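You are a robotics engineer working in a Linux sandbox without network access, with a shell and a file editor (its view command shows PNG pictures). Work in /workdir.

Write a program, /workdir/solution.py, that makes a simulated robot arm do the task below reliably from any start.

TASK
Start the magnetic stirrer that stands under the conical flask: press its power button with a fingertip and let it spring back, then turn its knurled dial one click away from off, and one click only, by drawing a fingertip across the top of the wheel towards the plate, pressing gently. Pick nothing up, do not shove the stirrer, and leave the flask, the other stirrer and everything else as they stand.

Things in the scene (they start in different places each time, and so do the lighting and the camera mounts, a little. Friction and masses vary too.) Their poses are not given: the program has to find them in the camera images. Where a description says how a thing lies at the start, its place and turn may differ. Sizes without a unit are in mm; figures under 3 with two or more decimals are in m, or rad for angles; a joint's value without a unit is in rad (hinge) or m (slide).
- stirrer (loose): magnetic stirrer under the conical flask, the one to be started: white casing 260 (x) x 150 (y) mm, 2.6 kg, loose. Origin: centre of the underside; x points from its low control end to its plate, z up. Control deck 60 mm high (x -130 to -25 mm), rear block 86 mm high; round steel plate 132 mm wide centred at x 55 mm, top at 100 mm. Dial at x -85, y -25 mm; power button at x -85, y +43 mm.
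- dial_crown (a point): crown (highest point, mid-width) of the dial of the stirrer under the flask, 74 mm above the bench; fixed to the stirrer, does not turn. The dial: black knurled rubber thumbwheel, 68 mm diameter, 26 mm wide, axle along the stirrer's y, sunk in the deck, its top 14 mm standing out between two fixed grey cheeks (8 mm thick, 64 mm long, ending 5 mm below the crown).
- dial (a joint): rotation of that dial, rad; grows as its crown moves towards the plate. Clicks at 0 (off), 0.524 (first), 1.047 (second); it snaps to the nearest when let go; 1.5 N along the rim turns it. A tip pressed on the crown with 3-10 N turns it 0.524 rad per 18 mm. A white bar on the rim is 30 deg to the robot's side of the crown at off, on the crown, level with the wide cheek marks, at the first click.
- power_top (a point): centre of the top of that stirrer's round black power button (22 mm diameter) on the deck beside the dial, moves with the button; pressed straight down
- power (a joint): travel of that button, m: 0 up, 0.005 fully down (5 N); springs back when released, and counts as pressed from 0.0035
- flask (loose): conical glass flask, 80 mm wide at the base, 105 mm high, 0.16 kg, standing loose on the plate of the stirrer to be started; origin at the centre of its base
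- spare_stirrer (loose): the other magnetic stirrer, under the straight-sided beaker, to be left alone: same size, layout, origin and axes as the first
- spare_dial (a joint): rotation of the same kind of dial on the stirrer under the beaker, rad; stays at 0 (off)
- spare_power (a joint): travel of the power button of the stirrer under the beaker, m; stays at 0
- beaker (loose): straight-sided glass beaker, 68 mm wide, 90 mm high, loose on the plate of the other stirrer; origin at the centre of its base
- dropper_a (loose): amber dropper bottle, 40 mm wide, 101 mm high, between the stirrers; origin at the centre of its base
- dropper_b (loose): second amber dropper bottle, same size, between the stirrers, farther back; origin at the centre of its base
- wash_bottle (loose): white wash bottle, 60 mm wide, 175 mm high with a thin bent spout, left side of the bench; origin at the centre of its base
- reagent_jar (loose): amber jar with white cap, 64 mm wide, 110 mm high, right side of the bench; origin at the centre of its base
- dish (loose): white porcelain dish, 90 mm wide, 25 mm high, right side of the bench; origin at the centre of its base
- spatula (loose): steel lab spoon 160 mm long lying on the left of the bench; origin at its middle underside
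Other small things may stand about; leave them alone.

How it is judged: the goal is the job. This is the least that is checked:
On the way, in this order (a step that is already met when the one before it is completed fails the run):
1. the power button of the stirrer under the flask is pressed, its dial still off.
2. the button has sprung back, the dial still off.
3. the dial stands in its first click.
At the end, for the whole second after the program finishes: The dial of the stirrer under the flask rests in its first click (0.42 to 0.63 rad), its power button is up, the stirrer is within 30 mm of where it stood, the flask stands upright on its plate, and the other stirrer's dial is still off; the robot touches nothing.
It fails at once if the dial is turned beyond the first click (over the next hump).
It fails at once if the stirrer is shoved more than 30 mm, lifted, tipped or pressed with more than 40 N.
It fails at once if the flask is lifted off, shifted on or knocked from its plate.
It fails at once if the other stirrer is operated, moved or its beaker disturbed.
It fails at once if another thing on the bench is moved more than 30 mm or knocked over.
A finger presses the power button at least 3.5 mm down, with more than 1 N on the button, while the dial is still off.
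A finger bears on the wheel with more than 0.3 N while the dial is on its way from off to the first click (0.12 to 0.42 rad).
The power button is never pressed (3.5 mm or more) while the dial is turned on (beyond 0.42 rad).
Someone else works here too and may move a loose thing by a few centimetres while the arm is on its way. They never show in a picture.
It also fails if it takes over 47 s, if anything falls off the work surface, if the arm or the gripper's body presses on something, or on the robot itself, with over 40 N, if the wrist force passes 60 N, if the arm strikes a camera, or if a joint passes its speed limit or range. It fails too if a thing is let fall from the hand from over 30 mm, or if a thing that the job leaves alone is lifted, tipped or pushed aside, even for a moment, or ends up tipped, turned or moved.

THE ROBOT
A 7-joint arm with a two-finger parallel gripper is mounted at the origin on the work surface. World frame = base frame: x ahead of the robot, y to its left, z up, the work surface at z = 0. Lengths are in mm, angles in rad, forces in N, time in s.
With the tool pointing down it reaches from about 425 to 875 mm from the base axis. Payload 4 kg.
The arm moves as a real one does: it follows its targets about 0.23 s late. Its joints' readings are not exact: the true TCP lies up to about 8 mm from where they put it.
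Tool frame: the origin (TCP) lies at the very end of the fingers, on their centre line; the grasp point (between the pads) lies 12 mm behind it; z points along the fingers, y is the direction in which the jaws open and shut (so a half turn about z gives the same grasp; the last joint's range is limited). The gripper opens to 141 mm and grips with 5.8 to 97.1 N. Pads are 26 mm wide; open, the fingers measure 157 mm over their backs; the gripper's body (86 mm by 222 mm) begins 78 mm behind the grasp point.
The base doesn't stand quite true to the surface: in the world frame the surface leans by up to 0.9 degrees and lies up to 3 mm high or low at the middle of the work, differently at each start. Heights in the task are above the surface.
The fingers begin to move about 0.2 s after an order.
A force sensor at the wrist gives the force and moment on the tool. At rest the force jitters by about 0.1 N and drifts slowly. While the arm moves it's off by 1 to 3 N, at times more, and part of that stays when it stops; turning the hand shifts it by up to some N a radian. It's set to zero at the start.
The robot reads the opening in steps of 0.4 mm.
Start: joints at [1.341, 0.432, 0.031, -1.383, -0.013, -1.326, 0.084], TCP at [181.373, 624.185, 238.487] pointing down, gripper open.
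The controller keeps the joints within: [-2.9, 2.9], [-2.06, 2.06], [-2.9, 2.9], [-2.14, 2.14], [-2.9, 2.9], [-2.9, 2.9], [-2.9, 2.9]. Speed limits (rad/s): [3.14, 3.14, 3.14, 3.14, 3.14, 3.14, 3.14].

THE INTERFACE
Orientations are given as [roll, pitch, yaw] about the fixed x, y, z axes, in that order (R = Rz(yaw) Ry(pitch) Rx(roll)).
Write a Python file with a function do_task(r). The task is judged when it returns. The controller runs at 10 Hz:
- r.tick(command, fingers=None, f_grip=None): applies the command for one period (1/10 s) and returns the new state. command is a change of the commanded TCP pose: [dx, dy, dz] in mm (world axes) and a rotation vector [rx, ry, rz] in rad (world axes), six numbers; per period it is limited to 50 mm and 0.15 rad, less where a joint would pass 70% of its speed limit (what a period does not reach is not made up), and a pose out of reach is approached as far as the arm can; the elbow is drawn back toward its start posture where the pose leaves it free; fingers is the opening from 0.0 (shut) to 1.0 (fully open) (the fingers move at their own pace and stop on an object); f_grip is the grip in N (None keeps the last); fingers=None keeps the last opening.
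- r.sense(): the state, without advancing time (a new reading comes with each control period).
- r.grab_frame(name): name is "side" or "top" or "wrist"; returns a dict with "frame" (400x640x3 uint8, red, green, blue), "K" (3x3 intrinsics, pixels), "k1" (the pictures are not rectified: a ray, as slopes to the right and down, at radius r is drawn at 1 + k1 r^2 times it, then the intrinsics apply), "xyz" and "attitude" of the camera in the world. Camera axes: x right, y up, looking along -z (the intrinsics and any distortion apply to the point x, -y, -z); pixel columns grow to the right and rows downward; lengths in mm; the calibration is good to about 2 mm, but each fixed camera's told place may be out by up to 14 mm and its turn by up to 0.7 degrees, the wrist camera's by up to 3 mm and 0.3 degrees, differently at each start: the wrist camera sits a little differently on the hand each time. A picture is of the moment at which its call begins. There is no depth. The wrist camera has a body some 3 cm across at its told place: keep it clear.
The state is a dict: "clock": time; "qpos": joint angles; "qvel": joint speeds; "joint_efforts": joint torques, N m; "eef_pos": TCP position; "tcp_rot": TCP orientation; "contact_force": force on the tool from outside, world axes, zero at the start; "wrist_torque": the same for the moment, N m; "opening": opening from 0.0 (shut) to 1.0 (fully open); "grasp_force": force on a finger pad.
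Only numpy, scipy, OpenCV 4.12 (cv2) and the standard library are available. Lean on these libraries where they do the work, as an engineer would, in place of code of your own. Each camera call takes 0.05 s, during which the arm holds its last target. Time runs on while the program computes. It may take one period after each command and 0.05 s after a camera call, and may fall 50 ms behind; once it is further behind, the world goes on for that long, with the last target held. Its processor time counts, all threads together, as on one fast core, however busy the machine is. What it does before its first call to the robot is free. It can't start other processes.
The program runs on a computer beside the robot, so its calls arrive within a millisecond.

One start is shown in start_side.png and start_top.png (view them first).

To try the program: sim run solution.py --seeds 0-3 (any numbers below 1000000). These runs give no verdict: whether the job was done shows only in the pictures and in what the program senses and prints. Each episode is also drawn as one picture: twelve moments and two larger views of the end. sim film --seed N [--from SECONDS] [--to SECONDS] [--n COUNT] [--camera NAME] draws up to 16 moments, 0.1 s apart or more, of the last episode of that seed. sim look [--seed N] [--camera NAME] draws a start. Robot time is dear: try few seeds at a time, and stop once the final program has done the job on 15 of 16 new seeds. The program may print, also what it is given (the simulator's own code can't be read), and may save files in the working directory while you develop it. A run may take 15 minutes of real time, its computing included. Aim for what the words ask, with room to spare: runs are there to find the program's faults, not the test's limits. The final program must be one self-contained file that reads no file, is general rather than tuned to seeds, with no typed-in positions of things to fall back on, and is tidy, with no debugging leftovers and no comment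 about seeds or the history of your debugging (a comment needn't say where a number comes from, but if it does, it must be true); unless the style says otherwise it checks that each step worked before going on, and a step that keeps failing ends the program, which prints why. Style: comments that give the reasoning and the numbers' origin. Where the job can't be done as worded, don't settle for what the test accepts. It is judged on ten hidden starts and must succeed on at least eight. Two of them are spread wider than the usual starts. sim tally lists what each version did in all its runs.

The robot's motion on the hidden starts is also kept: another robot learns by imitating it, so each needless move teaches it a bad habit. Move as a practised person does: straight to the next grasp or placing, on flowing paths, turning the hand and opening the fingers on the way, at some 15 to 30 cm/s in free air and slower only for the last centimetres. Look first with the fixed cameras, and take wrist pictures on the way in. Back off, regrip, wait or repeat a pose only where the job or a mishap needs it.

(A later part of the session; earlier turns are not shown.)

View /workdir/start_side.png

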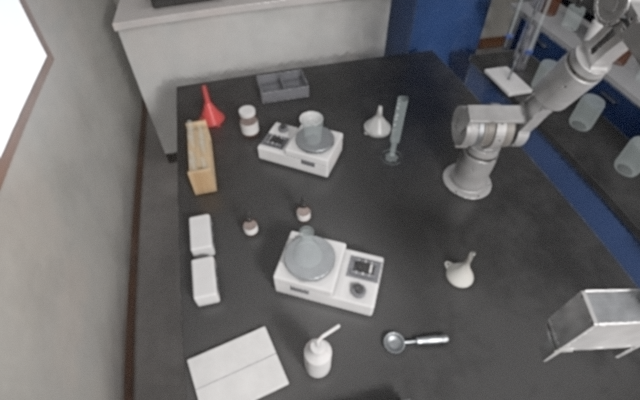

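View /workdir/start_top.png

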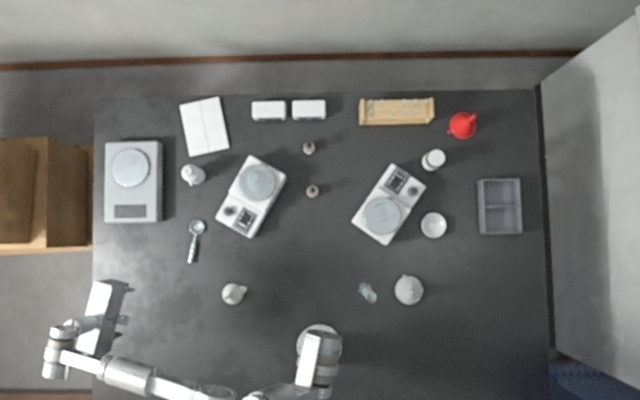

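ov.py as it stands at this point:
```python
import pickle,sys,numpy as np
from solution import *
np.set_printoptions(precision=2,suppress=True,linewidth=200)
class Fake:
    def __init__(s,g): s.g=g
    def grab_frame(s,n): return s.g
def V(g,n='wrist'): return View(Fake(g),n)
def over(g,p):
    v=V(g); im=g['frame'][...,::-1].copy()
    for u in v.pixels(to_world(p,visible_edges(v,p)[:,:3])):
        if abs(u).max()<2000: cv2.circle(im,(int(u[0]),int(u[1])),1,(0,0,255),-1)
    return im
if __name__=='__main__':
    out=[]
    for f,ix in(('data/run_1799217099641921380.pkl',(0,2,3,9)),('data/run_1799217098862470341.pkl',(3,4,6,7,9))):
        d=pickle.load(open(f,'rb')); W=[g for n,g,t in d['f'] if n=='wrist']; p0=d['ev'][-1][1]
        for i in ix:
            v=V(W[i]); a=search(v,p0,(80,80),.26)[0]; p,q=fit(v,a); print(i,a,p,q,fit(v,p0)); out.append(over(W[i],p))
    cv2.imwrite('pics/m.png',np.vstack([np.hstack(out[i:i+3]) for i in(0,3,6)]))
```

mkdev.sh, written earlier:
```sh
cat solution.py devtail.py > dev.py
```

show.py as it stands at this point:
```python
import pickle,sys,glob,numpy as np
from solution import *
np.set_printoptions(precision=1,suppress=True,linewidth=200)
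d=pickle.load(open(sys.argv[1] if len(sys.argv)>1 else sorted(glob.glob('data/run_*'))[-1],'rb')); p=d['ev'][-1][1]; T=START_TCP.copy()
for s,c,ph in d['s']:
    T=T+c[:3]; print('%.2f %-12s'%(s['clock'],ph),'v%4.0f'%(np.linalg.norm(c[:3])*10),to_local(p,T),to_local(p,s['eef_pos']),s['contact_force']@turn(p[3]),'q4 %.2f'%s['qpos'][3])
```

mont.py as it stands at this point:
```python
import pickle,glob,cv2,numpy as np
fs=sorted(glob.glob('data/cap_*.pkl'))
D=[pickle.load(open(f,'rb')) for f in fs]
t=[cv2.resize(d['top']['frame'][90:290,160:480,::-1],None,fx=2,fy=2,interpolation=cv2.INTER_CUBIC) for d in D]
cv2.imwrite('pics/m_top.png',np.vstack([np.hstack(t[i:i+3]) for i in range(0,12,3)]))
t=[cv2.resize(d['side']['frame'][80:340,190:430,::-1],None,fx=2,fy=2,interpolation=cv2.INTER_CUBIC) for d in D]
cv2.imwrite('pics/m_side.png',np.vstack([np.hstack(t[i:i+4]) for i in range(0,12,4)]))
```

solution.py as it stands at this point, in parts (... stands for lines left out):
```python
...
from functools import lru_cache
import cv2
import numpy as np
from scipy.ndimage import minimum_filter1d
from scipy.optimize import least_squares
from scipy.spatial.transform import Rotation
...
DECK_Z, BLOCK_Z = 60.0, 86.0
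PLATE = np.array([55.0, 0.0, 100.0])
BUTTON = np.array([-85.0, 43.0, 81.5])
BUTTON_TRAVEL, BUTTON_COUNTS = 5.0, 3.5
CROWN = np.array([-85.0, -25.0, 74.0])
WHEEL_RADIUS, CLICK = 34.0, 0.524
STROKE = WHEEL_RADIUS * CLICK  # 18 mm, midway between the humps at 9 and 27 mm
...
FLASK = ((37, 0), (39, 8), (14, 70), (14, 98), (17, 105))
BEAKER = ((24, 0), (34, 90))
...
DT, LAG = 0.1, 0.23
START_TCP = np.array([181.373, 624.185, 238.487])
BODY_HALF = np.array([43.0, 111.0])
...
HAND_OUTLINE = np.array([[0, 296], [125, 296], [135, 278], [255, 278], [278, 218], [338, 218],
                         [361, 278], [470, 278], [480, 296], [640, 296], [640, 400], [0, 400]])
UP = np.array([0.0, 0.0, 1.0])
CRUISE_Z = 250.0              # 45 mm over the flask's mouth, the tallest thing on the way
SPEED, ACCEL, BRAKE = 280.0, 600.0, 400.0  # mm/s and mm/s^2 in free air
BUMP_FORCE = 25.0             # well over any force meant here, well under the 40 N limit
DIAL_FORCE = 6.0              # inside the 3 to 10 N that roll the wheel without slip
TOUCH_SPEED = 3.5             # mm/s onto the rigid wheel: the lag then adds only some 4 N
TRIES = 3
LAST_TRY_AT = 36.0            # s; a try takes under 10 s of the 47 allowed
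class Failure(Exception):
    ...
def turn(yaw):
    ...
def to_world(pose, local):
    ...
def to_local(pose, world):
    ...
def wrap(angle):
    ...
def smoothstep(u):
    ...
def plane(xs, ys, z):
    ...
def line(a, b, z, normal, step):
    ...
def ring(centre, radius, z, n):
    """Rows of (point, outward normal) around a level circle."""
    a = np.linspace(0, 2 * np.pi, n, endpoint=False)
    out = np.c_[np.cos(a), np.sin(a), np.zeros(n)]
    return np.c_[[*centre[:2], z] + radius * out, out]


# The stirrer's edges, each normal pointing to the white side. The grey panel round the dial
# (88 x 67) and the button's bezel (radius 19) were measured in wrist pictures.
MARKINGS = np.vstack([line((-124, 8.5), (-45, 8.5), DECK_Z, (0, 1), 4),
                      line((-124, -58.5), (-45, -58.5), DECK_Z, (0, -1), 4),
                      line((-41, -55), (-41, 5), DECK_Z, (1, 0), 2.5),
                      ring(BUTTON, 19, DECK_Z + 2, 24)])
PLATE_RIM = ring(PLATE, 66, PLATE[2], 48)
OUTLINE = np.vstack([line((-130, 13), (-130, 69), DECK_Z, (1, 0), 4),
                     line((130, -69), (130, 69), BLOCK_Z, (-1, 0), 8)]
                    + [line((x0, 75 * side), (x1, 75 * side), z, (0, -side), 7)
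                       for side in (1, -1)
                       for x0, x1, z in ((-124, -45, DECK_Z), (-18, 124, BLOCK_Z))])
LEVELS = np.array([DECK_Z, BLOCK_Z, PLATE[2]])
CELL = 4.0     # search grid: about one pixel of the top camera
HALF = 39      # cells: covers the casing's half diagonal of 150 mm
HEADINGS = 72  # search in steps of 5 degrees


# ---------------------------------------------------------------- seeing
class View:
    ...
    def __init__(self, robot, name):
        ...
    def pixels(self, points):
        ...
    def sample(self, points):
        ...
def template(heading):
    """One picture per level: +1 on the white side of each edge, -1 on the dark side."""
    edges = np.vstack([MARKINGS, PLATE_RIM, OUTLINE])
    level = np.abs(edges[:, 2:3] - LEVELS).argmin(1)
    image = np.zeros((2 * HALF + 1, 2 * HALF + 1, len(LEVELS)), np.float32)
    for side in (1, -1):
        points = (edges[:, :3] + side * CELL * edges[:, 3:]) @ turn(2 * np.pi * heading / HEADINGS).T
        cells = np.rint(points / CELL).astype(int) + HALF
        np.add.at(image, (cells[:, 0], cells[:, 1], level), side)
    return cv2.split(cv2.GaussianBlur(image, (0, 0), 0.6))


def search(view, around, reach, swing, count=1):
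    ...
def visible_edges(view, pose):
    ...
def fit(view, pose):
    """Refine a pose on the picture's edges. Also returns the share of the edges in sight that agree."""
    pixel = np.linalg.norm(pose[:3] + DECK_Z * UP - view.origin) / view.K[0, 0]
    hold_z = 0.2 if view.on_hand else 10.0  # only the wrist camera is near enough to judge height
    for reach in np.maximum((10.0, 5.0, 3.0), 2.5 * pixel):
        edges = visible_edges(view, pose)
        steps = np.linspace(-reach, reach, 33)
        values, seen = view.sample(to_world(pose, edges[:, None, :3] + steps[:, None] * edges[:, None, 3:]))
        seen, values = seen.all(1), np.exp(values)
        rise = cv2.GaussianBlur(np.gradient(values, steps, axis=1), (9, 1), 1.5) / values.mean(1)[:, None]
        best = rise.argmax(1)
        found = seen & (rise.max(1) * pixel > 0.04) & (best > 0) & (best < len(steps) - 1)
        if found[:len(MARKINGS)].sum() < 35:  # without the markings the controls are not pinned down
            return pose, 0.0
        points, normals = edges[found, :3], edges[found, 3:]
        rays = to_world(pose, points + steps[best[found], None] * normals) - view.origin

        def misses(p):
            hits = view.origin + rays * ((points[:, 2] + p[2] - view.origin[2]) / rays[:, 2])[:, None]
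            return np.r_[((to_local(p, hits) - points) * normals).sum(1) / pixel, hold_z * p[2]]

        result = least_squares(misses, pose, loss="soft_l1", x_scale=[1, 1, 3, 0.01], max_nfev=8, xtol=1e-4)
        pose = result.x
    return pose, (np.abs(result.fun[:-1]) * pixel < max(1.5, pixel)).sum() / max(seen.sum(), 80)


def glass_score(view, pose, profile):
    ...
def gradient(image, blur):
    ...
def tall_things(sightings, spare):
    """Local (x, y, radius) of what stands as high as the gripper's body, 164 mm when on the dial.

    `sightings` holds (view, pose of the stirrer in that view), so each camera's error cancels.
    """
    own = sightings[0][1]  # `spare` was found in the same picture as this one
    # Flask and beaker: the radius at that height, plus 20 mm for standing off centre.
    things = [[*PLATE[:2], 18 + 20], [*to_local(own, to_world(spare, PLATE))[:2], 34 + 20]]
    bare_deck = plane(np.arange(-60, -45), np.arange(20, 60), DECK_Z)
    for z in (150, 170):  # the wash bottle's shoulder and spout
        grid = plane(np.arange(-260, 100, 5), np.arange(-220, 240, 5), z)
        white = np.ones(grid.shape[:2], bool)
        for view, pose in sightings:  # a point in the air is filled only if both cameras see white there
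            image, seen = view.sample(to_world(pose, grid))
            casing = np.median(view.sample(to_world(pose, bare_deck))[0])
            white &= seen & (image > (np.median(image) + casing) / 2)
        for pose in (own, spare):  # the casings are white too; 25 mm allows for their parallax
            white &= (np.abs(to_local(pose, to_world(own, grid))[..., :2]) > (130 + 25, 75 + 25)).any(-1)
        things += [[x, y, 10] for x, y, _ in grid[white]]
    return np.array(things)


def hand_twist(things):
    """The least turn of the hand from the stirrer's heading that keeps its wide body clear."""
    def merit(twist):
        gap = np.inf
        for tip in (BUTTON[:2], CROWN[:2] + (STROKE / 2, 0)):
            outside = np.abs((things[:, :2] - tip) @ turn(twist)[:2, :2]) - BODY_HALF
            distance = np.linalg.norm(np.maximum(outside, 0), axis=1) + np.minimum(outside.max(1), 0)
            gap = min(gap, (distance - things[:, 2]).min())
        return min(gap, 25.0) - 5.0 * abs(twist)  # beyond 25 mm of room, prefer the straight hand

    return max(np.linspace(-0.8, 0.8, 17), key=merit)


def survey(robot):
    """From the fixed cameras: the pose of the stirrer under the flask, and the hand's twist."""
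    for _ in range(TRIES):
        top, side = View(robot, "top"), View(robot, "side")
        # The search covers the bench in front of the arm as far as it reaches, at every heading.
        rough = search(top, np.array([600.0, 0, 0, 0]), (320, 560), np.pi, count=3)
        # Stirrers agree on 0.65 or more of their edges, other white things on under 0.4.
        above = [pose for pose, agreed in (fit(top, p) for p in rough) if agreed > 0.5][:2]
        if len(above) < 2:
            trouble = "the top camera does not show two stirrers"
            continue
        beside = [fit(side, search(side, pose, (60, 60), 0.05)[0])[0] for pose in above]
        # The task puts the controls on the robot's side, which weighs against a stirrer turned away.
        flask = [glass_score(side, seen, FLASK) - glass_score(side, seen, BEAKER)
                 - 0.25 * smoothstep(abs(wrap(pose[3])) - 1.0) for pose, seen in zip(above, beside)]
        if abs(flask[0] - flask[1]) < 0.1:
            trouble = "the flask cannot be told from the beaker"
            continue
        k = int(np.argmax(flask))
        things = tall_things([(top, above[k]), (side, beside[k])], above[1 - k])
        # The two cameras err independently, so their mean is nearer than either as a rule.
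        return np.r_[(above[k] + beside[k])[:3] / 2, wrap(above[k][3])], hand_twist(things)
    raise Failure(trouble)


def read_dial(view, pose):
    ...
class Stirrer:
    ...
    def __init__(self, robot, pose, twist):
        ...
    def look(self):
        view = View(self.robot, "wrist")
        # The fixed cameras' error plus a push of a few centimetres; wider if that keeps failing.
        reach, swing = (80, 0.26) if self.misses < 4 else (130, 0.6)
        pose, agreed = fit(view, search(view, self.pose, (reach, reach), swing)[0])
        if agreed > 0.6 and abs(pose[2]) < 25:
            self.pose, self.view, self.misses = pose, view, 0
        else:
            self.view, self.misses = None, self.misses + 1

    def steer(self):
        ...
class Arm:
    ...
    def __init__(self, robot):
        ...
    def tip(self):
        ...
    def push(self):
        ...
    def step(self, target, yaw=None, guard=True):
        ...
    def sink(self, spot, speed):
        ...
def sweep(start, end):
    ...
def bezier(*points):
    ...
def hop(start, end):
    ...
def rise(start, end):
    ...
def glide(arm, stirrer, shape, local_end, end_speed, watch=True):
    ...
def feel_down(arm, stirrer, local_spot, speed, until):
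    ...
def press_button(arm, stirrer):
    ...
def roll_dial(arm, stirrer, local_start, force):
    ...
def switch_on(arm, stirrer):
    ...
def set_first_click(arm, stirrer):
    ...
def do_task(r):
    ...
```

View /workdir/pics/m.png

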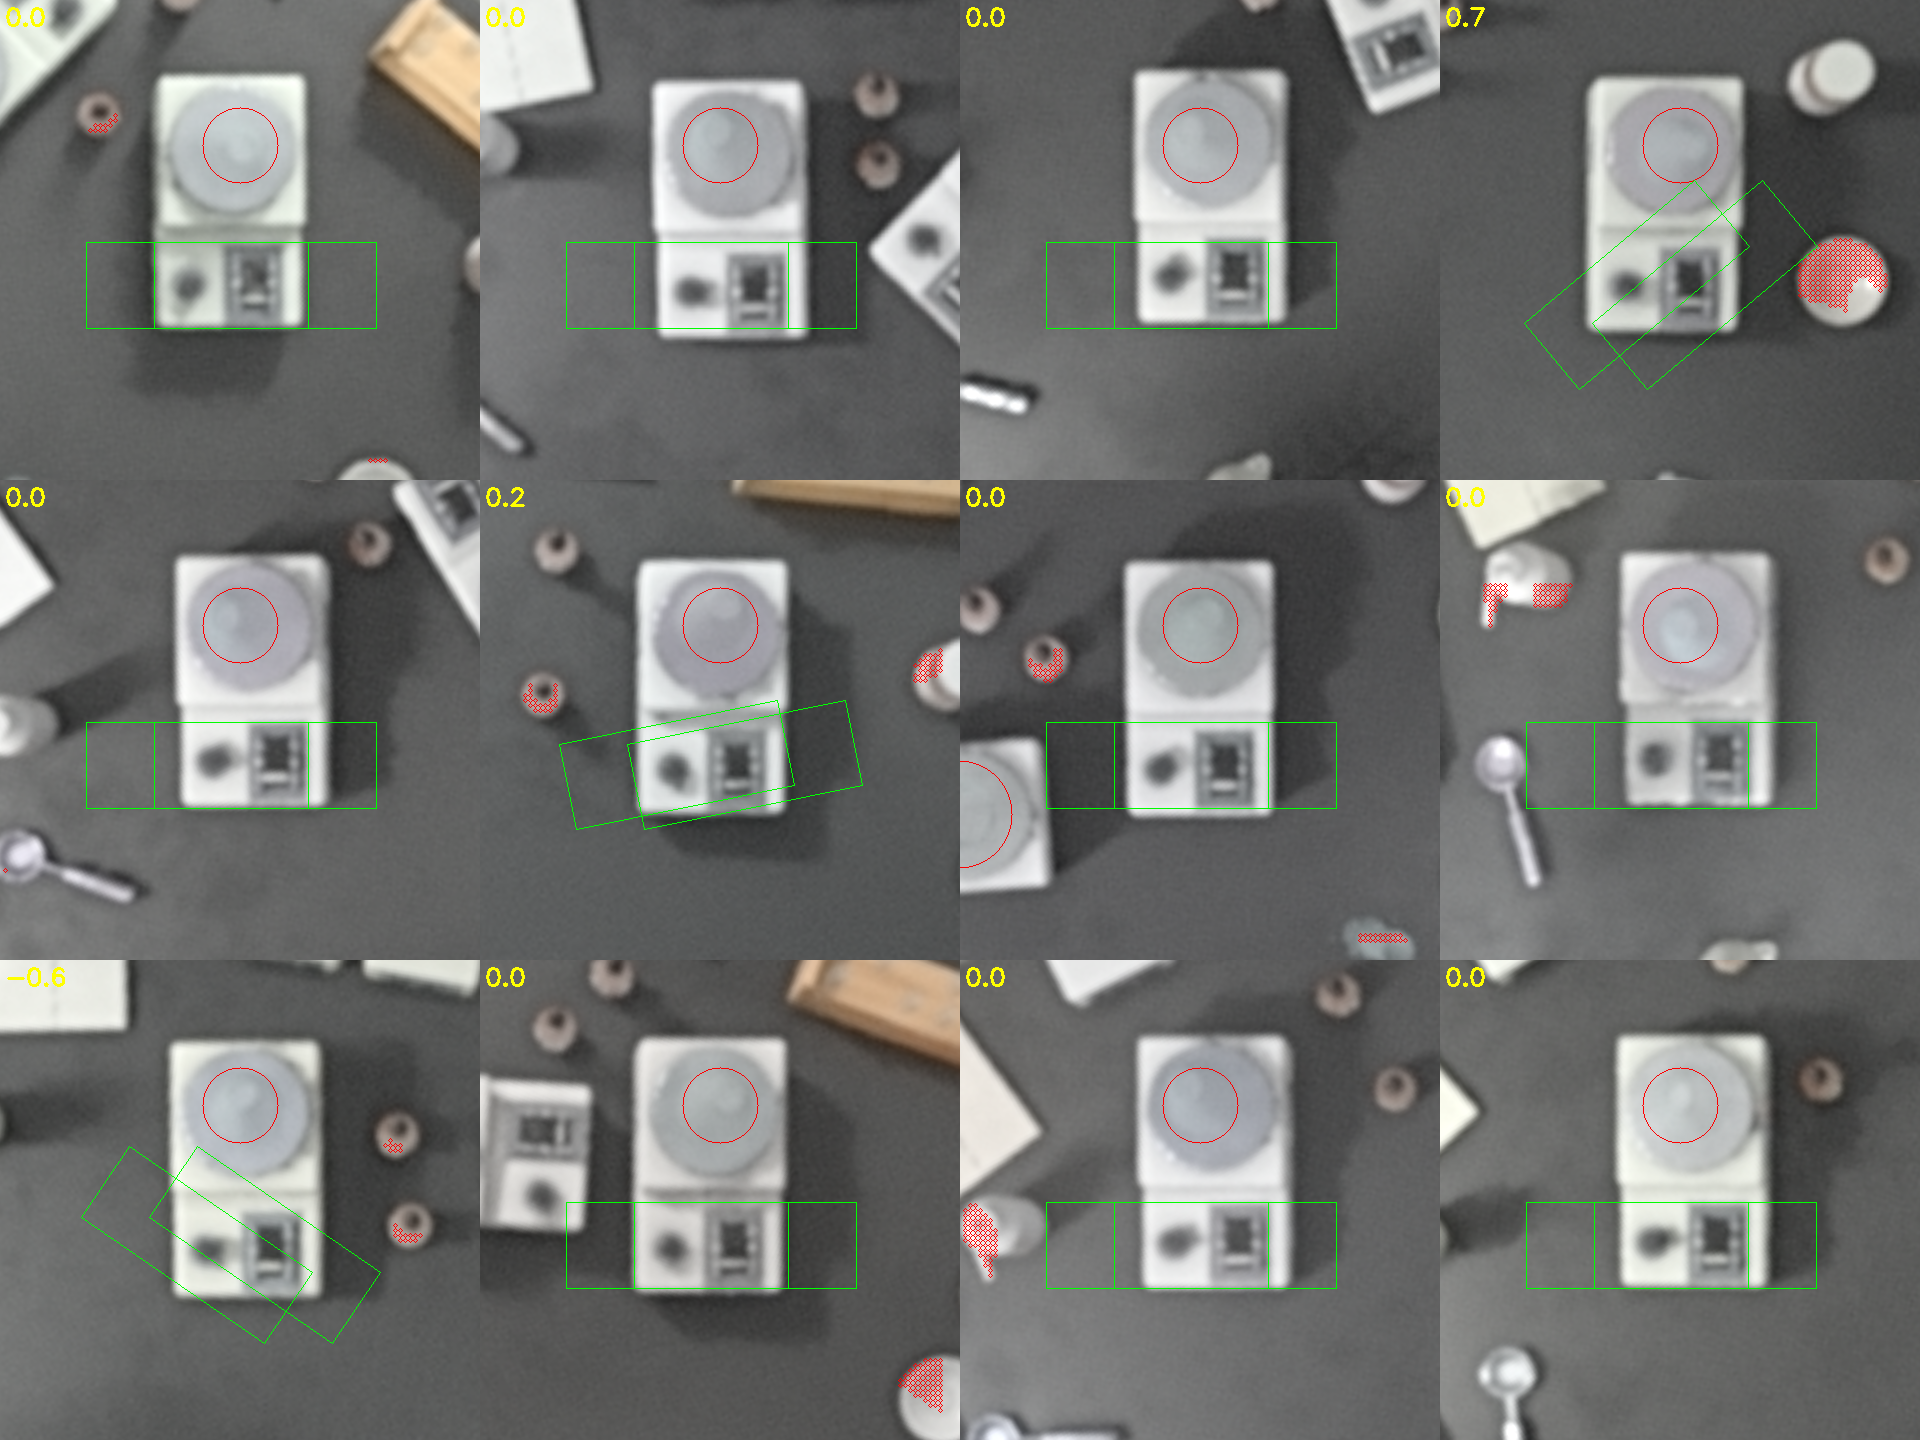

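```bash
cd /workdir; cat > ed.py <<'E'
s=open('solution.py').read()
def rep(a,b):
    global s
    assert s.count(a)==1,a
    s=s.replace(a,b)
def save(): open('solution.py','w').write(s)
E
python3 - <<'E'
from ed import *
rep('''        white = np.ones(grid.shape[:2], bool)
''','''        # It stands on the left of the bench; the white things elsewhere are all low.
        white = to_world(own, grid)[..., 1] > max(own[1], spare[1])
''')
rep("things += [[x, y, 10] for","things += [[x, y, 0] for")
rep("np.linspace(-0.8, 0.8, 17), key=merit)","np.linspace(-0.5, 0.5, 11), key=merit)  # more would hide the panel behind the hand")
rep("(-41, 5), DECK_Z, (1, 0), 2.5)","(-41, 5), DECK_Z, (1, 0), 4)")
rep('''    """Refine a pose on the picture's edges. Also returns the share of the edges in sight that agree."""
''','''    """Refine a pose on the picture's edges. Also returns the share of the edges in sight that agree.

    The share is counted along and across the stirrer and the lower is given, since the long sides
    alone would agree with a pose that has slid lengthwise.
    """
''')
rep("found[:len(MARKINGS)].sum() < 35","found[:len(MARKINGS)].sum() < 15")
rep('''    return pose, (np.abs(result.fun[:-1]) * pixel < max(1.5, pixel)).sum() / max(seen.sum(), 80)
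''','''    agree = np.abs(result.fun[:-1]) * pixel < max(1.5, pixel)
    in_sight = np.maximum((edges[seen, 3:5] ** 2).sum(0), 25)  # a handful of edges proves nothing
    return pose, ((normals[agree, :2] ** 2).sum(0) / in_sight).min()
''')
rep('''    edges = np.vstack([MARKINGS, PLATE_RIM, OUTLINE])
    level''','''    edges = np.vstack([MARKINGS, PLATE_RIM, OUTLINE, STEP])
    level''')
rep('''LEVELS = np''','''# The shaded step up to the rear block: too soft an edge to fit, but the search must expect it,
# or it takes that shade for the end of the panel.
STEP = line((-25, -69), (-25, 69), BLOCK_Z, (1, 0), 5)
LEVELS = np''')
rep('''        pose, agreed = fit(view, search(view, self.pose, (reach, reach), swing)[0])
        if agreed > 0.6''','''        guesses = self.pose, search(view, self.pose, (reach, reach), swing)[0]
        pose, agreed = max((fit(view, guess) for guess in guesses), key=lambda result: result[1])
        if agreed > 0.6''')
save()
E
cat > t5.py <<'E'
from ov import *
import glob,time
rng=np.random.default_rng(0)
for f in (sys.argv[1:] or sorted(glob.glob('data/run_*'))):
    d=pickle.load(open(f,'rb')); W=[g for n,g,t in d['f'] if n=='wrist']; p0=d['ev'][-1][1]; o=[]; bad=[]
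    for g in W[:12]:
        v=V(g); pt,qt=fit(v,p0); p,q=fit(v,search(v,p0+np.r_[rng.uniform(-55,55,2),0,rng.uniform(-.2,.2)],(80,80),.26)[0])
        o.append('%.2f/%.2f(%.0f)'%(qt,q,np.linalg.norm((p-pt)[:2])))
        for dx in (-30,-16,16,30):
            for ax in (0,1):
                p,q=fit(v,pt+np.r_[turn(pt[3])[:,ax]*dx,0])
                if np.linalg.norm((p-pt)[:2])>4: bad.append(q)
    print(f[-12:],*o,'worst false %.2f'%max(bad))
E
python3 t5.py; python3 - <<'E'
from ov import *
import glob
for f in sorted(glob.glob('data/cap_*')):
    d=pickle.load(open(f,'rb')); v=V(d['top'],'top'); print(np.array([fit(v,p)[1] for p in search(v,np.array([600.,0,0,0]),(320,560),np.pi,3)]),end=' ')
E
```

```text
25649882.pkl 0.81/0.79(0) 0.75/0.76(0) 0.75/0.75(0) 0.75/0.69(0) 0.74/0.74(0) 0.76/0.76(0) 0.63/0.63(0) 0.79/0.79(0) worst false 0.39
75459669.pkl 0.85/0.85(0) 0.92/0.92(0) 0.83/0.83(0) 0.65/0.68(0) 0.77/0.77(0) 0.63/0.65(0) 0.67/0.69(0) 0.83/0.83(0) worst false 0.46
11746548.pkl 0.80/0.80(0) 0.89/0.89(0) 0.91/0.91(0) 0.63/0.64(0) 0.76/0.76(0) 0.75/0.73(0) 0.60/0.65(0) 0.76/0.76(0) worst false 0.43
62470341.pkl 0.78/0.77(0) 0.65/0.65(0) 0.76/0.77(0) 0.78/0.80(0) 0.72/0.75(0) 0.82/0.79(0) 0.65/0.65(0) 0.82/0.82(0) 0.84/0.84(0) 0.82/0.82(0) worst false 0.54
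41921380.pkl 0.00/0.00(27) 0.00/0.00(6) 0.81/0.81(0) 0.84/0.84(0) 0.84/0.84(0) 0.81/0.81(0) 0.78/0.76(0) 0.76/0.79(0) 0.73/0.70(0) 0.76/0.76(0) 0.80/0.80(0) 0.75/0.75(0) worst false 0.43
[0.77 0.69 0.15] [0.79 0.8  0.16] [0.74 0.76 0.15] [0.84 0.73 0.  ] [0.82 0.77 0.15] [0.86 0.83 0.22] [0.8  0.81 0.16] [0.66 0.71 0.  ] [0.76 0.75 0.17] [0.71 0.6  0.32] [0.82 0.79 0.  ] [0.75 0.77 0.15]
```

```bash
cd /workdir; cat > t6.py <<'E'
from ov import *
import glob
ix=np.cumsum([0,20,20,16,24,48,15,18,12,21,12,21]); names='pL pR pTop bezel plate front back Ld Lb Rd Rb'.split()
print(names)
for f in sorted(glob.glob('data/run_*')):
    d=pickle.load(open(f,'rb')); W=[g for n,g,t in d['f'] if n=='wrist']; p0=d['ev'][-1][1]
    for g in W[2:8:2]:
        v=V(g); p,q=fit(v,p0); e=visible_edges(v,p); pixel=np.linalg.norm(p[:3]+60*UP-v.origin)/v.K[0,0]
        steps=np.linspace(-3,3,33); val,seen=v.sample(to_world(p,e[:,None,:3]+steps[:,None]*e[:,None,3:])); val=np.exp(val); seen=seen.all(1)
        rise=cv2.GaussianBlur(np.gradient(val,steps,axis=1),(9,1),1.5)/val.mean(1)[:,None]; b=steps[rise.argmax(1)]; st=rise.max(1)*pixel
        print('%.2f'%q,*['%2d/%2d %4.1f %.2f|'%(((st>.04)&(abs(b)<1.5)&seen)[a:c].sum(),seen[a:c].sum(),np.median(b[a:c][seen[a:c]]),np.median(st[a:c][seen[a:c]])) if seen[a:c].any() else ' '*15+'|' for a,c in zip(ix,ix[1:])])
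E
python3 t6.py
```

```text
['pL', 'pR', 'pTop', 'bezel', 'plate', 'front', 'back', 'Ld', 'Lb', 'Rd', 'Rb']
0.75 20/20 -1.1 0.13| 20/20  0.0 0.20| 16/16 -0.4 0.16| 13/24  0.6 0.10|  9/21  0.6 0.07|  7/ 7  1.3 0.36|                |  9/ 9 -1.1 0.30| 10/10 -0.9 0.31| 11/12  0.8 0.37| 10/10 -0.2 0.40|
0.74 15/15 -0.9 0.15| 17/17  0.2 0.18| 16/16 -0.2 0.16|  2/ 3  0.8 0.13|  6/16 -0.4 0.10|                |                |  9/ 9 -0.4 0.31|  7/ 7 -0.4 0.35| 10/10  0.9 0.31|  7/ 7  0.2 0.39|
0.63  9/ 9 -1.3 0.11| 17/17  0.0 0.17| 16/16 -0.1 0.17|  8/19  1.7 0.09|  5/15 -0.8 0.08|                |                | 10/10  0.0 0.27|  6/ 6 -0.3 0.25| 10/10  0.4 0.29|  7/ 7  0.2 0.31|
0.83 20/20 -0.9 0.12| 20/20  0.0 0.16| 16/16 -0.6 0.14| 16/24  0.4 0.09| 10/19 -0.9 0.07|  4/ 4  1.1 0.32|                |  9/ 9 -0.9 0.27|  8/ 8 -0.4 0.34| 11/12  0.6 0.27|  8/ 8  0.2 0.30|
0.77 15/15 -0.8 0.13| 18/18  0.2 0.18| 16/16 -0.2 0.17|  0/ 3  3.0 0.08| 11/17 -0.8 0.05|                |                |  9/ 9 -0.6 0.26|  7/ 7  0.0 0.38| 11/11  0.8 0.25|  7/ 7  0.2 0.32|
0.67 10/10 -0.6 0.13| 18/18  0.1 0.19| 16/16 -0.2 0.15|  9/24  2.0 0.10|  4/15 -1.3 0.07|                |                | 11/11  0.0 0.26|  6/ 6 -0.1 0.38| 11/11  0.2 0.23|  6/ 6  0.5 0.32|
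0.91 20/20 -0.8 0.12| 20/20  0.2 0.14| 16/16 -0.6 0.14| 19/24  0.6 0.08| 18/19 -0.8 0.07|  5/ 5  0.8 0.35|                | 10/10 -0.9 0.27|  8/ 8  0.0 0.37| 12/12  0.8 0.33|  8/ 8  0.2 0.32|
0.76 15/15 -0.4 0.12| 17/17  0.2 0.15| 16/16  0.0 0.14|  0/ 3 -1.5 0.10| 10/15  0.8 0.07|                |                |  9/ 9 -0.8 0.20|  7/ 7  0.2 0.25|  9/10  1.0 0.26|  7/ 7  0.0 0.21|
0.60  9/ 9 -0.4 0.12| 17/17  0.2 0.16| 16/16  0.0 0.16|  8/24  2.0 0.09|  5/15  0.2 0.05|                |                | 10/10 -0.2 0.24|  6/ 6  0.0 0.34| 10/10  0.4 0.26|  6/ 6  0.4 0.27|
0.76 19/19 -1.1 0.14| 17/17  0.0 0.17| 16/16 -0.2 0.12|  5/15  0.9 0.08| 19/28 -0.2 0.07|                |                |  7/ 7 -0.8 0.31| 12/12 -0.6 0.35| 10/10  1.0 0.43| 15/16  0.1 0.33|
0.72 13/13 -0.8 0.15| 13/13  0.2 0.16| 16/16  0.1 0.14|  2/ 4  1.3 0.08|  7/17  0.9 0.07|                |                | 10/10 -0.6 0.28|  6/ 6  0.0 0.38|  7/ 7  0.8 0.35|  8/ 8 -0.2 0.31|
0.65  7/ 7 -0.6 0.14| 12/12  0.2 0.16| 16/16  0.0 0.13| 10/24  1.4 0.13|  7/18  0.4 0.08|                |                | 11/11 -0.2 0.33|  6/ 6 -0.2 0.35|  7/ 7  0.4 0.32| 10/10  0.2 0.32|
0.81  7/ 7 -0.6 0.12|                | 16/16 -0.8 0.13|                | 27/48  0.0 0.09|  0/ 1  3.0 0.44| 18/18 -0.6 0.33| 12/12  0.1 0.27| 21/21  0.4 0.35|                | 20/21  0.8 0.28|
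0.84  8/ 8 -0.8 0.12|  1/ 1 -0.2 0.14| 16/16 -0.9 0.14|  6/ 6  0.6 0.07| 29/48  0.2 0.09|  0/ 3  2.4 0.40| 14/14 -0.4 0.33| 12/12  0.2 0.28| 21/21  0.2 0.33|                | 21/21  0.4 0.34|
0.78  9/ 9 -0.8 0.13|  1/ 1 -0.4 0.13| 16/16 -0.8 0.13|  6/ 8  0.6 0.07| 20/44  0.6 0.09|  0/ 4  3.0 0.43|  7/ 7 -0.9 0.33| 12/12  0.1 0.28| 17/17  0.0 0.31|                | 16/17  0.6 0.35|
```

```bash
cd /workdir; python3 - <<'E'
from ed import *
rep("ring(BUTTON, 19, DECK_Z","ring(BUTTON, 20, DECK_Z"); rep("radius 19","radius 20")
rep("(10.0, 5.0, 3.0), 2.5 * pixel","(10.0, 5.0, 4.0), 2.5 * pixel")
rep("* pixel < max(1.5, pixel)","* pixel < max(2.5, pixel)  # shadows blur the round edges by 2 mm")
rep("rise.max(1) * pixel > 0.04","rise.max(1) * pixel > 0.03")
rep("agree on 0.65 or more","agree on 0.6 or more")
rep('''if agreed > 0.5][:2]''','''if agreed > 0.45][:2]''')
save()
E
python3 t5.py; sh mkdev.sh;  sim run dev.py --seeds 3,5,7,8
```

```text
25649882.pkl 0.93/0.92(0) 0.92/0.92(0) 0.88/0.88(0) 0.85/0.85(0) 0.88/0.88(0) 0.89/0.89(0) 0.85/0.88(0) 0.92/0.93(0) worst false 0.41
75459669.pkl 0.93/0.93(0) 0.94/0.94(0) 0.90/0.90(0) 0.88/0.88(0) 0.87/0.87(0) 0.85/0.84(0) 0.84/0.84(0) 0.93/0.93(0) worst false 0.48
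11746548.pkl 0.80/0.76(0) 0.89/0.83(0) 0.85/0.85(0) 0.71/0.74(0) 0.83/0.83(0) 0.86/0.87(0) 0.78/0.74(0) 0.81/0.83(0) worst false 0.49
62470341.pkl 0.88/0.88(0) 0.90/0.88(0) 0.85/0.85(0) 0.86/0.84(0) 0.84/0.84(0) 0.86/0.83(0) 0.82/0.78(0) 0.87/0.86(0) 0.90/0.89(0) 0.86/0.86(0) worst false 0.58
41921380.pkl 0.00/0.00(27) 0.00/0.00(6) 0.91/0.91(0) 0.89/0.89(0) 0.92/0.92(0) 0.87/0.87(0) 0.83/0.83(0) 0.81/0.81(0) 0.87/0.82(0) 0.84/0.84(0) 0.85/0.85(0) 0.85/0.85(0) worst false 0.44
seed 3: ran (12.89 s, 0.49 s of it while the program computed)
  peaks (forces smoothed over 0.04 s; joint_speed as a share of its limit): {'wrist_N': 12.89, 'joint_speed': 0.15}
  printed:
    survey 0 (array([ 539.08, -294.35,   -0.  ,    0.08]), 0.0, array([0.37, 0.76, 0.86, 0.55], dtype=float32))
    feel_down 6.68 (array(-0.28), array([-84.99,  42.91,  80.22]), 14)
    press_button 7.98 (None, np.float64(-0.08920394309048163))
    feel_down 9.69 (array(-0.47), array([-93.66, -24.71,  75.  ]), 9)
    roll_dial 10.79 
    read_dial 11.49 1
    Done: button pressed and released, dial seen in its first click.
    looks 4.0:(543,-287,0,0.07) 4.3:(542,-287,0,0.08) 4.7:(542,-287,0,0.08) 5.0:(542,-286,-1,0.08) 8.0:(542,-286,0,0.08) 8.3:(542,-286,-0,0.08) 8.7:(542,-287,-1,0.08) 11.5:(542,-287,-2,0.08)
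    press_button [ 3.1  3.4  3.8  4.3  4.5  7.8 10.4 12.6  9.2  4.4  3.5  2.7  1.3]
    roll_dial [ 8.7 10.4 12.   8.1  3.3  4.4  3.5  2.6  1.2  0.5  0.8]
    minq4 -1.881503580417695
    data/run_1799217295110934096.pkl
seed 5: ran (17.02 s, 0.57 s of it while the program computed)
  peaks (forces smoothed over 0.04 s; joint_speed as a share of its limit): {'wrist_N': 10.55, 'joint_speed': 0.18}
  printed:
    survey 0 (array([ 600.54, -157.92,   -0.01,    0.08]), 0.0, array([0.63, 0.39, 0.31, 0.6 ], dtype=float32))
    feel_down 5.64 (array(-0.45), array([-84.69,  43.32,  83.99]), 9)
    press_button 6.54 (None, np.float64(2.55800179708811))
    feel_down 8.37 (array(-0.12), array([-94.06, -25.11,  77.76]), 10)
    roll_dial 10.57 
    read_dial 11.27 None
    read_dial 11.47 0
    feel_down 13.27 (array(-0.01), array([-93.96, -24.88,  77.97]), 11)
    roll_dial 14.97 
    read_dial 15.67 1
    Done: button pressed and released, dial seen in its first click.
    looks 3.5:(604,-168,-8,0.09) 3.8:(605,-165,-3,0.09) 4.1:(605,-164,-3,0.09) 4.5:(605,-164,-2,0.09) 6.5:(606,-163,-1,0.09) 6.9:(605,-163,-1,0.09) 7.2:(605,-163,-1,0.09) 11.3:(606,-164,-2,0.09) 11.5:(606,-164,-2,0.09) 11.5:(606,-164,-2,0.09) 11.8:(606,-164,-2,0.09) 12.1:(605,-164,-1,0.09) 15.7:(606,-164,-2,0.09)
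    press_button [3.8 4.8 7.6 9.2 6.5 4.5 3.7 2.4 1.2]
    roll_dial [ 7.9  9.9 10.8  5.4  1.9  1.1  0.2  0.4  0.4  1.1  1.9  3.1  4.3  3.8  1.8  2.5  3.8  4.2  4.6  5.2  4.2  1.3  3.6  4.   5.8  8.5  8.8  9.   9.3  8.6  8.5  7.2  6.3  6.8  7.2  7.1  6.7  5.1  1.1]
    minq4 -1.8462057305196178
    data/run_1799217307128362067.pkl
seed 7: ran (12.39 s, 0.49 s of it while the program computed)
  peaks (forces smoothed over 0.04 s; joint_speed as a share of its limit): {'wrist_N': 12.15, 'joint_speed': 0.18}
  printed:
    survey 0 (array([ 531.15, -149.14,   -0.  ,   -0.52]), 0.0, array([0.85, 0.49, 0.25, 0.49], dtype=float32))
    feel_down 5.63 (array(0.28), array([-85.08,  43.47,  81.42]), 12)
    press_button 6.63 (None, np.float64(4.535011960154151))
    feel_down 8.68 (array(0.13), array([-94.04, -25.21,  75.59]), 13)
    roll_dial 10.28 
    read_dial 10.98 1
    Done: button pressed and released, dial seen in its first click.
    looks 3.2:(528,-153,-4,-0.52) 3.6:(529,-151,-1,-0.52) 3.9:(529,-150,0,-0.52) 4.3:(529,-149,2,-0.52) 6.6:(529,-149,2,-0.51) 7.0:(529,-149,2,-0.52) 7.3:(529,-149,2,-0.52) 11.0:(529,-150,2,-0.53)
    press_button [ 4.4  4.8  5.6  8.9 10.9 12.4  6.6  4.7  3.6  2.9]
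    roll_dial [4.2 4.2 6.9 9.1 9.  8.8 8.7 8.4 7.2 6.5 4.4 6.2 6.9 6.7 3.6 0. ]
    minq4 -2.013501905726589
    data/run_1799217295349581558.pkl
seed 8: ran (11.48 s, 1.08 s of it while the program computed)
  peaks (forces smoothed over 0.04 s; joint_speed as a share of its limit): {'wrist_N': 12.83, 'joint_speed': 0.15}
  printed:
    survey 0 (array([609.43, 149.68,  -0.  ,   0.18]), 0.0, array([0.48, 0.32, 0.31, 0.68], dtype=float32))
    feel_down 5.38 (array(-0.24), array([-85.24,  44.69,  81.06]), 12)
    press_button 6.28 (None, np.float64(4.677589660444198))
    feel_down 8.03 (array(-0.05), array([-93.95, -24.73,  76.35]), 10)
    roll_dial 9.43 
    read_dial 10.13 1
    Done: button pressed and released, dial seen in its first click.
    looks 3.0:(614,157,0,0.18) 3.3:(614,159,1,0.18) 3.7:(614,161,0,0.18) 4.0:(613,162,2,0.19) 6.3:(613,163,4,0.19) 6.6:(613,162,4,0.18) 7.0:(613,162,3,0.18) 10.1:(614,162,2,0.18)
    press_button [ 4.1  4.2  6.  10.  12.1  7.2  4.4  3.4  2. ]
    roll_dial [ 5.8  7.5  9.8  8.8  8.3  8.5  7.5  6.1  5.2  4.3  6.3  6.2  3.3 -0.7]
    minq4 -1.84381270662258
    data/run_1799217298877157793.pkl
seed 3 drawn, picture: /workdir/pics/film_25_3.png
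seed 5 drawn, picture: /workdir/pics/film_25_5.png
seed 7 drawn, picture: /workdir/pics/film_25_7.png
seed 8 drawn, picture: /workdir/pics/film_25_8.png
4 run
```

```bash
cd /workdir; sed -i 's/precision=1/precision=2/' show.py; for f in data/run_1799217295110934096.pkl data/run_1799217307128362067.pkl data/run_1799217295349581558.pkl; do echo $f; python3 show.py $f | grep -B7 roll_dial; done
```

```text
data/run_1799217295110934096.pkl
9.09 feel_down    v   4 [-94.   -24.82  77.59] [-93.28 -24.47  80.24] [ 0.26 -0.69 -0.44] q4 -1.81
9.19 feel_down    v   4 [-94.02 -24.82  77.24] [-91.27 -23.61  79.44] [ 0.01 -1.03 -0.19] q4 -1.81
9.29 feel_down    v   4 [-94.04 -24.81  76.89] [-89.68 -22.88  79.  ] [ 0.54 -0.66 -0.04] q4 -1.81
9.39 feel_down    v   5 [-94.4  -24.78  76.54] [-91.37 -23.86  78.22] [-0.31 -1.13 -0.56] q4 -1.81
9.49 feel_down    v   4 [-94.41 -24.78  76.19] [-92.61 -24.2   77.32] [ 0.1  -0.99 -0.13] q4 -1.81
9.59 feel_down    v   4 [-94.41 -24.78  75.84] [-93.53 -24.47  76.53] [ 0.2  -0.75  0.84] q4 -1.81
9.69 feel_down    v   4 [-94.41 -24.78  75.49] [-93.81 -24.52  76.36] [0.57 0.17 5.58] q4 -1.81
9.79 roll_dial    v  21 [-92.61 -24.78  76.65] [-94.2  -24.54  76.26] [0.46 0.38 8.66] q4 -1.81
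9.89 roll_dial    v  18 [-90.81 -24.77  76.9 ] [-94.24 -24.51  76.22] [ 0.28 -0.03 10.39] q4 -1.81
9.99 roll_dial    v  18 [-89.01 -24.77  77.1 ] [-93.94 -24.53  76.14] [-0.54  0.12 12.04] q4 -1.81
10.09 roll_dial    v  18 [-87.21 -24.76  77.33] [-93.09 -24.46  76.3 ] [-0.54 -0.58  8.05] q4 -1.81
10.19 roll_dial    v  18 [-85.41 -24.76  77.14] [-92.28 -24.45  76.51] [-0.62 -1.23  3.34] q4 -1.81
10.29 roll_dial    v  18 [-83.61 -24.75  76.81] [-91.42 -24.52  76.46] [-1.54 -0.23  4.39] q4 -1.81
10.39 roll_dial    v  18 [-81.81 -24.75  76.85] [-88.88 -24.49  76.46] [-1.83  0.81  3.48] q4 -1.80
10.49 roll_dial    v  18 [-80.01 -24.74  76.76] [-85.5  -24.44  76.51] [-1.71 -0.48  2.57] q4 -1.80
10.59 roll_dial    v  18 [-78.21 -24.74  76.64] [-81.49 -24.4   76.53] [-0.1  -0.6   1.16] q4 -1.80
10.69 roll_dial    v   2 [-78.21 -24.74  76.47] [-77.85 -24.4   76.57] [ 1.04 -0.87  0.55] q4 -1.79
10.79 roll_dial    v  20 [-78.21 -24.74  78.47] [-77.72 -24.43  76.57] [ 0.42 -0.66  0.82] q4 -1.79
data/run_1799217307128362067.pkl
7.77 feel_down    v   4 [-94.48 -24.8   80.28] [-90.58 -21.99  82.82] [2.16 0.24 0.2 ] q4 -1.81
7.87 feel_down    v   4 [-94.68 -24.78  79.93] [-91.83 -22.9   81.79] [ 1.12 -0.94 -0.27] q4 -1.81
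7.97 feel_down    v   4 [-94.68 -24.77  79.58] [-92.97 -23.6   80.85] [ 1.5  -0.33 -0.05] q4 -1.81
8.07 feel_down    v   4 [-94.69 -24.77  79.23] [-93.81 -24.11  80.06] [ 1.5  -0.59  0.07] q4 -1.81
8.17 feel_down    v   4 [-94.69 -24.77  78.88] [-94.34 -24.48  79.39] [ 1.15 -0.42  0.24] q4 -1.81
8.27 feel_down    v   4 [-94.69 -24.77  78.53] [-94.61 -24.67  78.83] [ 1.28 -0.09  0.84] q4 -1.82
8.37 feel_down    v   4 [-94.69 -24.77  78.18] [-94.63 -24.67  78.7 ] [1.39 0.24 4.68] q4 -1.82
8.47 roll_dial    v  21 [-92.89 -24.76  79.32] [-94.64 -24.68  78.59] [1.51 0.59 7.92] q4 -1.82
8.57 roll_dial    v  18 [-91.09 -24.76  79.55] [-94.62 -24.68  78.56] [1.53 0.29 9.87] q4 -1.82
8.67 roll_dial    v  18 [-89.29 -24.75  79.75] [-94.55 -24.67  78.55] [ 0.67  0.23 10.77] q4 -1.82
8.77 roll_dial    v  18 [-87.49 -24.74  79.9 ] [-93.91 -24.6   78.69] [ 0.82 -0.68  5.38] q4 -1.81
8.87 roll_dial    v  18 [-85.69 -24.73  79.57] [-93.18 -24.55  78.84] [ 0.   -1.07  1.95] q4 -1.81
8.97 roll_dial    v   3 [-85.69 -24.73  79.28] [-91.13 -24.62  78.86] [-0.09 -0.61  1.14] q4 -1.81
9.07 roll_dial    v   1 [-85.69 -24.73  79.14] [-87.6  -24.35  79.02] [ 0.97 -0.72  0.15] q4 -1.81
9.17 roll_dial    v   2 [-85.69 -24.73  78.96] [-85.03 -24.39  79.07] [ 1.87 -0.48  0.39] q4 -1.80
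9.27 roll_dial    v   1 [-85.69 -24.73  78.87] [-85.16 -24.54  79.  ] [ 1.4  -0.32  0.43] q4 -1.80
9.37 roll_dial    v   1 [-85.69 -24.73  78.76] [-85.22 -24.56  78.91] [ 1.52 -0.15  1.06] q4 -1.80
9.47 roll_dial    v   1 [-85.69 -24.73  78.7 ] [-85.19 -24.6   78.85] [1.47 0.2  1.9 ] q4 -1.80
9.57 roll_dial    v   0 [-85.69 -24.73  78.67] [-85.22 -24.58  78.79] [1.51 0.25 3.09] q4 -1.80
9.67 roll_dial    v  18 [-83.89 -24.73  78.69] [-85.2  -24.61  78.78] [1.67 0.32 4.3 ] q4 -1.80
9.77 roll_dial    v  18 [-82.09 -24.72  78.73] [-85.19 -24.59  78.8 ] [ 1.52 -0.07  3.83] q4 -1.80
9.87 roll_dial    v  18 [-80.29 -24.71  78.66] [-85.17 -24.55  78.86] [ 1.1  -0.5   1.82] q4 -1.80
9.97 roll_dial    v   2 [-80.29 -24.71  78.46] [-83.77 -24.54  78.81] [ 0.25 -0.17  2.47] q4 -1.80
10.07 roll_dial    v   0 [-80.29 -24.71  78.43] [-82.25 -24.58  78.81] [0.07 0.01 3.79] q4 -1.80
10.17 roll_dial    v  18 [-78.49 -24.71  78.47] [-81.41 -24.58  78.78] [-0.25  0.31  4.24] q4 -1.80
10.27 roll_dial    v  16 [-76.87 -24.7   78.46] [-80.32 -24.59  78.76] [-0.59  0.43  4.62] q4 -1.79
10.37 roll_dial    v   0 [-76.87 -24.7   78.46] [-78.53 -24.53  78.77] [-0.26  0.58  5.22] q4 -1.79
10.47 roll_dial    v  20 [-76.87 -24.7   80.46] [-77.25 -24.53  78.8 ] [0.66 0.83 4.23] q4 -1.79
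10.57 roll_dial    v  20 [-76.87 -24.7   82.46] [-76.94 -24.52  78.92] [1.08 0.16 1.35] q4 -1.79
--
12.67 feel_down    v   4 [-94.6  -25.08  79.97] [-94.24 -25.22  81.27] [ 1.08 -1.04  0.16] q4 -1.83
12.77 feel_down    v   4 [-94.61 -25.08  79.62] [-94.34 -25.12  80.68] [ 1.08 -0.68  0.4 ] q4 -1.83
12.87 feel_down    v   4 [-94.61 -25.08  79.27] [-94.4  -25.    80.18] [ 1.19 -0.53  0.29] q4 -1.83
12.97 feel_down    v   4 [-94.61 -25.08  78.92] [-94.45 -24.88  79.76] [ 1.11 -0.73  0.18] q4 -1.83
13.07 feel_down    v   4 [-94.61 -25.08  78.57] [-94.42 -24.78  79.36] [ 1.19 -0.68  0.21] q4 -1.83
13.17 feel_down    v   4 [-94.61 -25.08  78.22] [-94.51 -24.73  78.95] [ 1.08 -0.54 -0.04] q4 -1.83
13.27 feel_down    v   4 [-94.61 -25.08  77.87] [-94.46 -24.74  78.84] [ 1.06 -0.36  1.96] q4 -1.83
13.37 roll_dial    v  11 [-94.61 -25.08  78.93] [-94.45 -24.76  78.79] [ 1.42 -0.2   3.58] q4 -1.83
13.47 roll_dial    v  18 [-92.81 -25.07  78.96] [-94.49 -24.77  78.76] [ 1.39 -0.22  4.  ] q4 -1.83
13.57 roll_dial    v  18 [-91.01 -25.06  78.92] [-94.49 -24.75  78.7 ] [ 1.1  -0.17  5.8 ] q4 -1.83
13.67 roll_dial    v  18 [-89.21 -25.06  79.01] [-94.43 -24.72  78.63] [ 1.03 -0.57  8.47] q4 -1.83
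13.77 roll_dial    v  18 [-87.41 -25.05  79.2 ] [-93.24 -24.74  78.63] [ 0.55 -0.21  8.75] q4 -1.83
13.87 roll_dial    v  18 [-85.61 -25.04  79.25] [-91.99 -24.72  78.63] [-0.08 -0.16  8.99] q4 -1.82
13.97 roll_dial    v  18 [-83.81 -25.04  79.3 ] [-90.6  -24.72  78.64] [-0.34  0.03  9.33] q4 -1.82
14.07 roll_dial    v  18 [-82.01 -25.03  79.37] [-88.97 -24.7   78.67] [-0.68 -0.1   8.64] q4 -1.82
14.17 roll_dial    v  18 [-80.21 -25.02  79.36] [-87.17 -24.7   78.65] [-0.54  0.32  8.45] q4 -1.81
14.27 roll_dial    v  18 [-78.41 -25.02  79.38] [-85.03 -24.69  78.67] [0.85 0.17 7.19] q4 -1.81
14.37 roll_dial    v  16 [-76.8  -25.01  79.31] [-82.71 -24.63  78.68] [ 1.59 -0.07  6.31] q4 -1.80
14.47 roll_dial    v   1 [-76.8  -25.01  79.24] [-80.25 -24.65  78.71] [1.95 0.44 6.76] q4 -1.80
14.57 roll_dial    v   0 [-76.8  -25.01  79.27] [-78.7  -24.64  78.71] [1.74 0.7  7.18] q4 -1.80
14.67 roll_dial    v   0 [-76.8  -25.01  79.29] [-78.39 -24.64  78.72] [1.51 0.4  7.13] q4 -1.80
14.77 roll_dial    v  20 [-76.8  -25.01  81.29] [-78.24 -24.59  78.71] [1.43 0.1  6.72] q4 -1.80
14.87 roll_dial    v  20 [-76.8  -25.01  83.29] [-78.14 -24.56  78.78] [ 1.28 -0.26  5.08] q4 -1.80
14.97 roll_dial    v  20 [-76.8  -25.01  85.29] [-77.95 -24.53  78.92] [ 1.82 -0.72  1.12] q4 -1.79
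data/run_1799217295349581558.pkl
8.08 feel_down    v   4 [-94.51 -24.82  77.3 ] [-94.68 -23.96  78.32] [ 0.19 -1.06  0.14] q4 -2.01
8.18 feel_down    v   4 [-94.51 -24.82  76.95] [-94.54 -24.63  77.87] [ 0.16 -1.55 -0.3 ] q4 -2.01
8.28 feel_down    v   4 [-94.51 -24.82  76.6 ] [-94.51 -25.07  77.48] [ 0.43 -1.71 -0.15] q4 -2.01
8.38 feel_down    v   4 [-94.51 -24.82  76.25] [-94.46 -25.38  77.11] [ 0.48 -1.73 -0.03] q4 -2.01
8.48 feel_down    v   4 [-94.51 -24.82  75.9 ] [-94.46 -25.21  76.73] [ 0.38 -1.56 -0.05] q4 -2.01
8.58 feel_down    v   4 [-94.51 -24.82  75.55] [-94.47 -25.09  76.34] [ 0.45 -1.54  0.36] q4 -2.01
8.68 feel_down    v   4 [-94.51 -24.82  75.2 ] [-94.45 -25.06  76.15] [ 0.12 -1.88  2.19] q4 -2.01
8.78 roll_dial    v  11 [-94.51 -24.82  76.28] [-94.43 -25.06  76.07] [ 0.21 -1.98  4.24] q4 -2.01
8.88 roll_dial    v  18 [-92.71 -24.81  76.36] [-94.44 -25.06  76.05] [ 0.16 -2.03  4.17] q4 -2.01
8.98 roll_dial    v  18 [-90.91 -24.8   76.32] [-94.46 -25.09  75.96] [-0.01 -1.05  6.9 ] q4 -2.01
9.08 roll_dial    v  18 [-89.11 -24.79  76.5 ] [-94.39 -25.16  75.88] [-0.42 -0.34  9.14] q4 -2.01
9.18 roll_dial    v  18 [-87.31 -24.78  76.69] [-93.05 -25.12  75.93] [-0.76 -0.41  9.02] q4 -2.01
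9.28 roll_dial    v  18 [-85.51 -24.77  76.74] [-91.74 -25.13  75.94] [-1.24 -0.64  8.81] q4 -2.01
9.38 roll_dial    v  18 [-83.71 -24.76  76.78] [-90.24 -25.16  75.94] [-1.77 -0.62  8.73] q4 -2.00
9.48 roll_dial    v  18 [-81.91 -24.75  76.83] [-88.55 -25.14  75.96] [-1.46 -0.95  8.41] q4 -2.00
9.58 roll_dial    v  18 [-80.11 -24.74  76.86] [-86.58 -25.11  76.01] [-0.97 -0.14  7.17] q4 -1.99
9.68 roll_dial    v  18 [-78.31 -24.73  76.8 ] [-84.36 -25.13  76.02] [-0.3  -0.67  6.5 ] q4 -1.99
9.78 roll_dial    v  16 [-76.7  -24.72  76.77] [-80.64 -25.04  76.1 ] [ 1.17 -1.05  4.39] q4 -1.99
9.88 roll_dial    v   2 [-76.7  -24.72  76.61] [-78.98 -25.06  76.04] [ 0.89 -1.14  6.2 ] q4 -1.98
9.98 roll_dial    v   1 [-76.7  -24.72  76.72] [-77.89 -25.08  76.03] [ 0.43 -0.92  6.91] q4 -1.98
10.08 roll_dial    v  20 [-76.7  -24.72  78.72] [-77.46 -25.07  76.02] [ 0.31 -0.96  6.73] q4 -1.98
10.18 roll_dial    v  20 [-76.7  -24.72  80.72] [-77.5  -25.05  76.14] [ 0.73 -1.43  3.61] q4 -1.98
10.28 roll_dial    v  20 [-76.7  -24.72  82.72] [-78.46 -25.05  76.39] [ 0.19 -1.12  0.04] q4 -1.98
```

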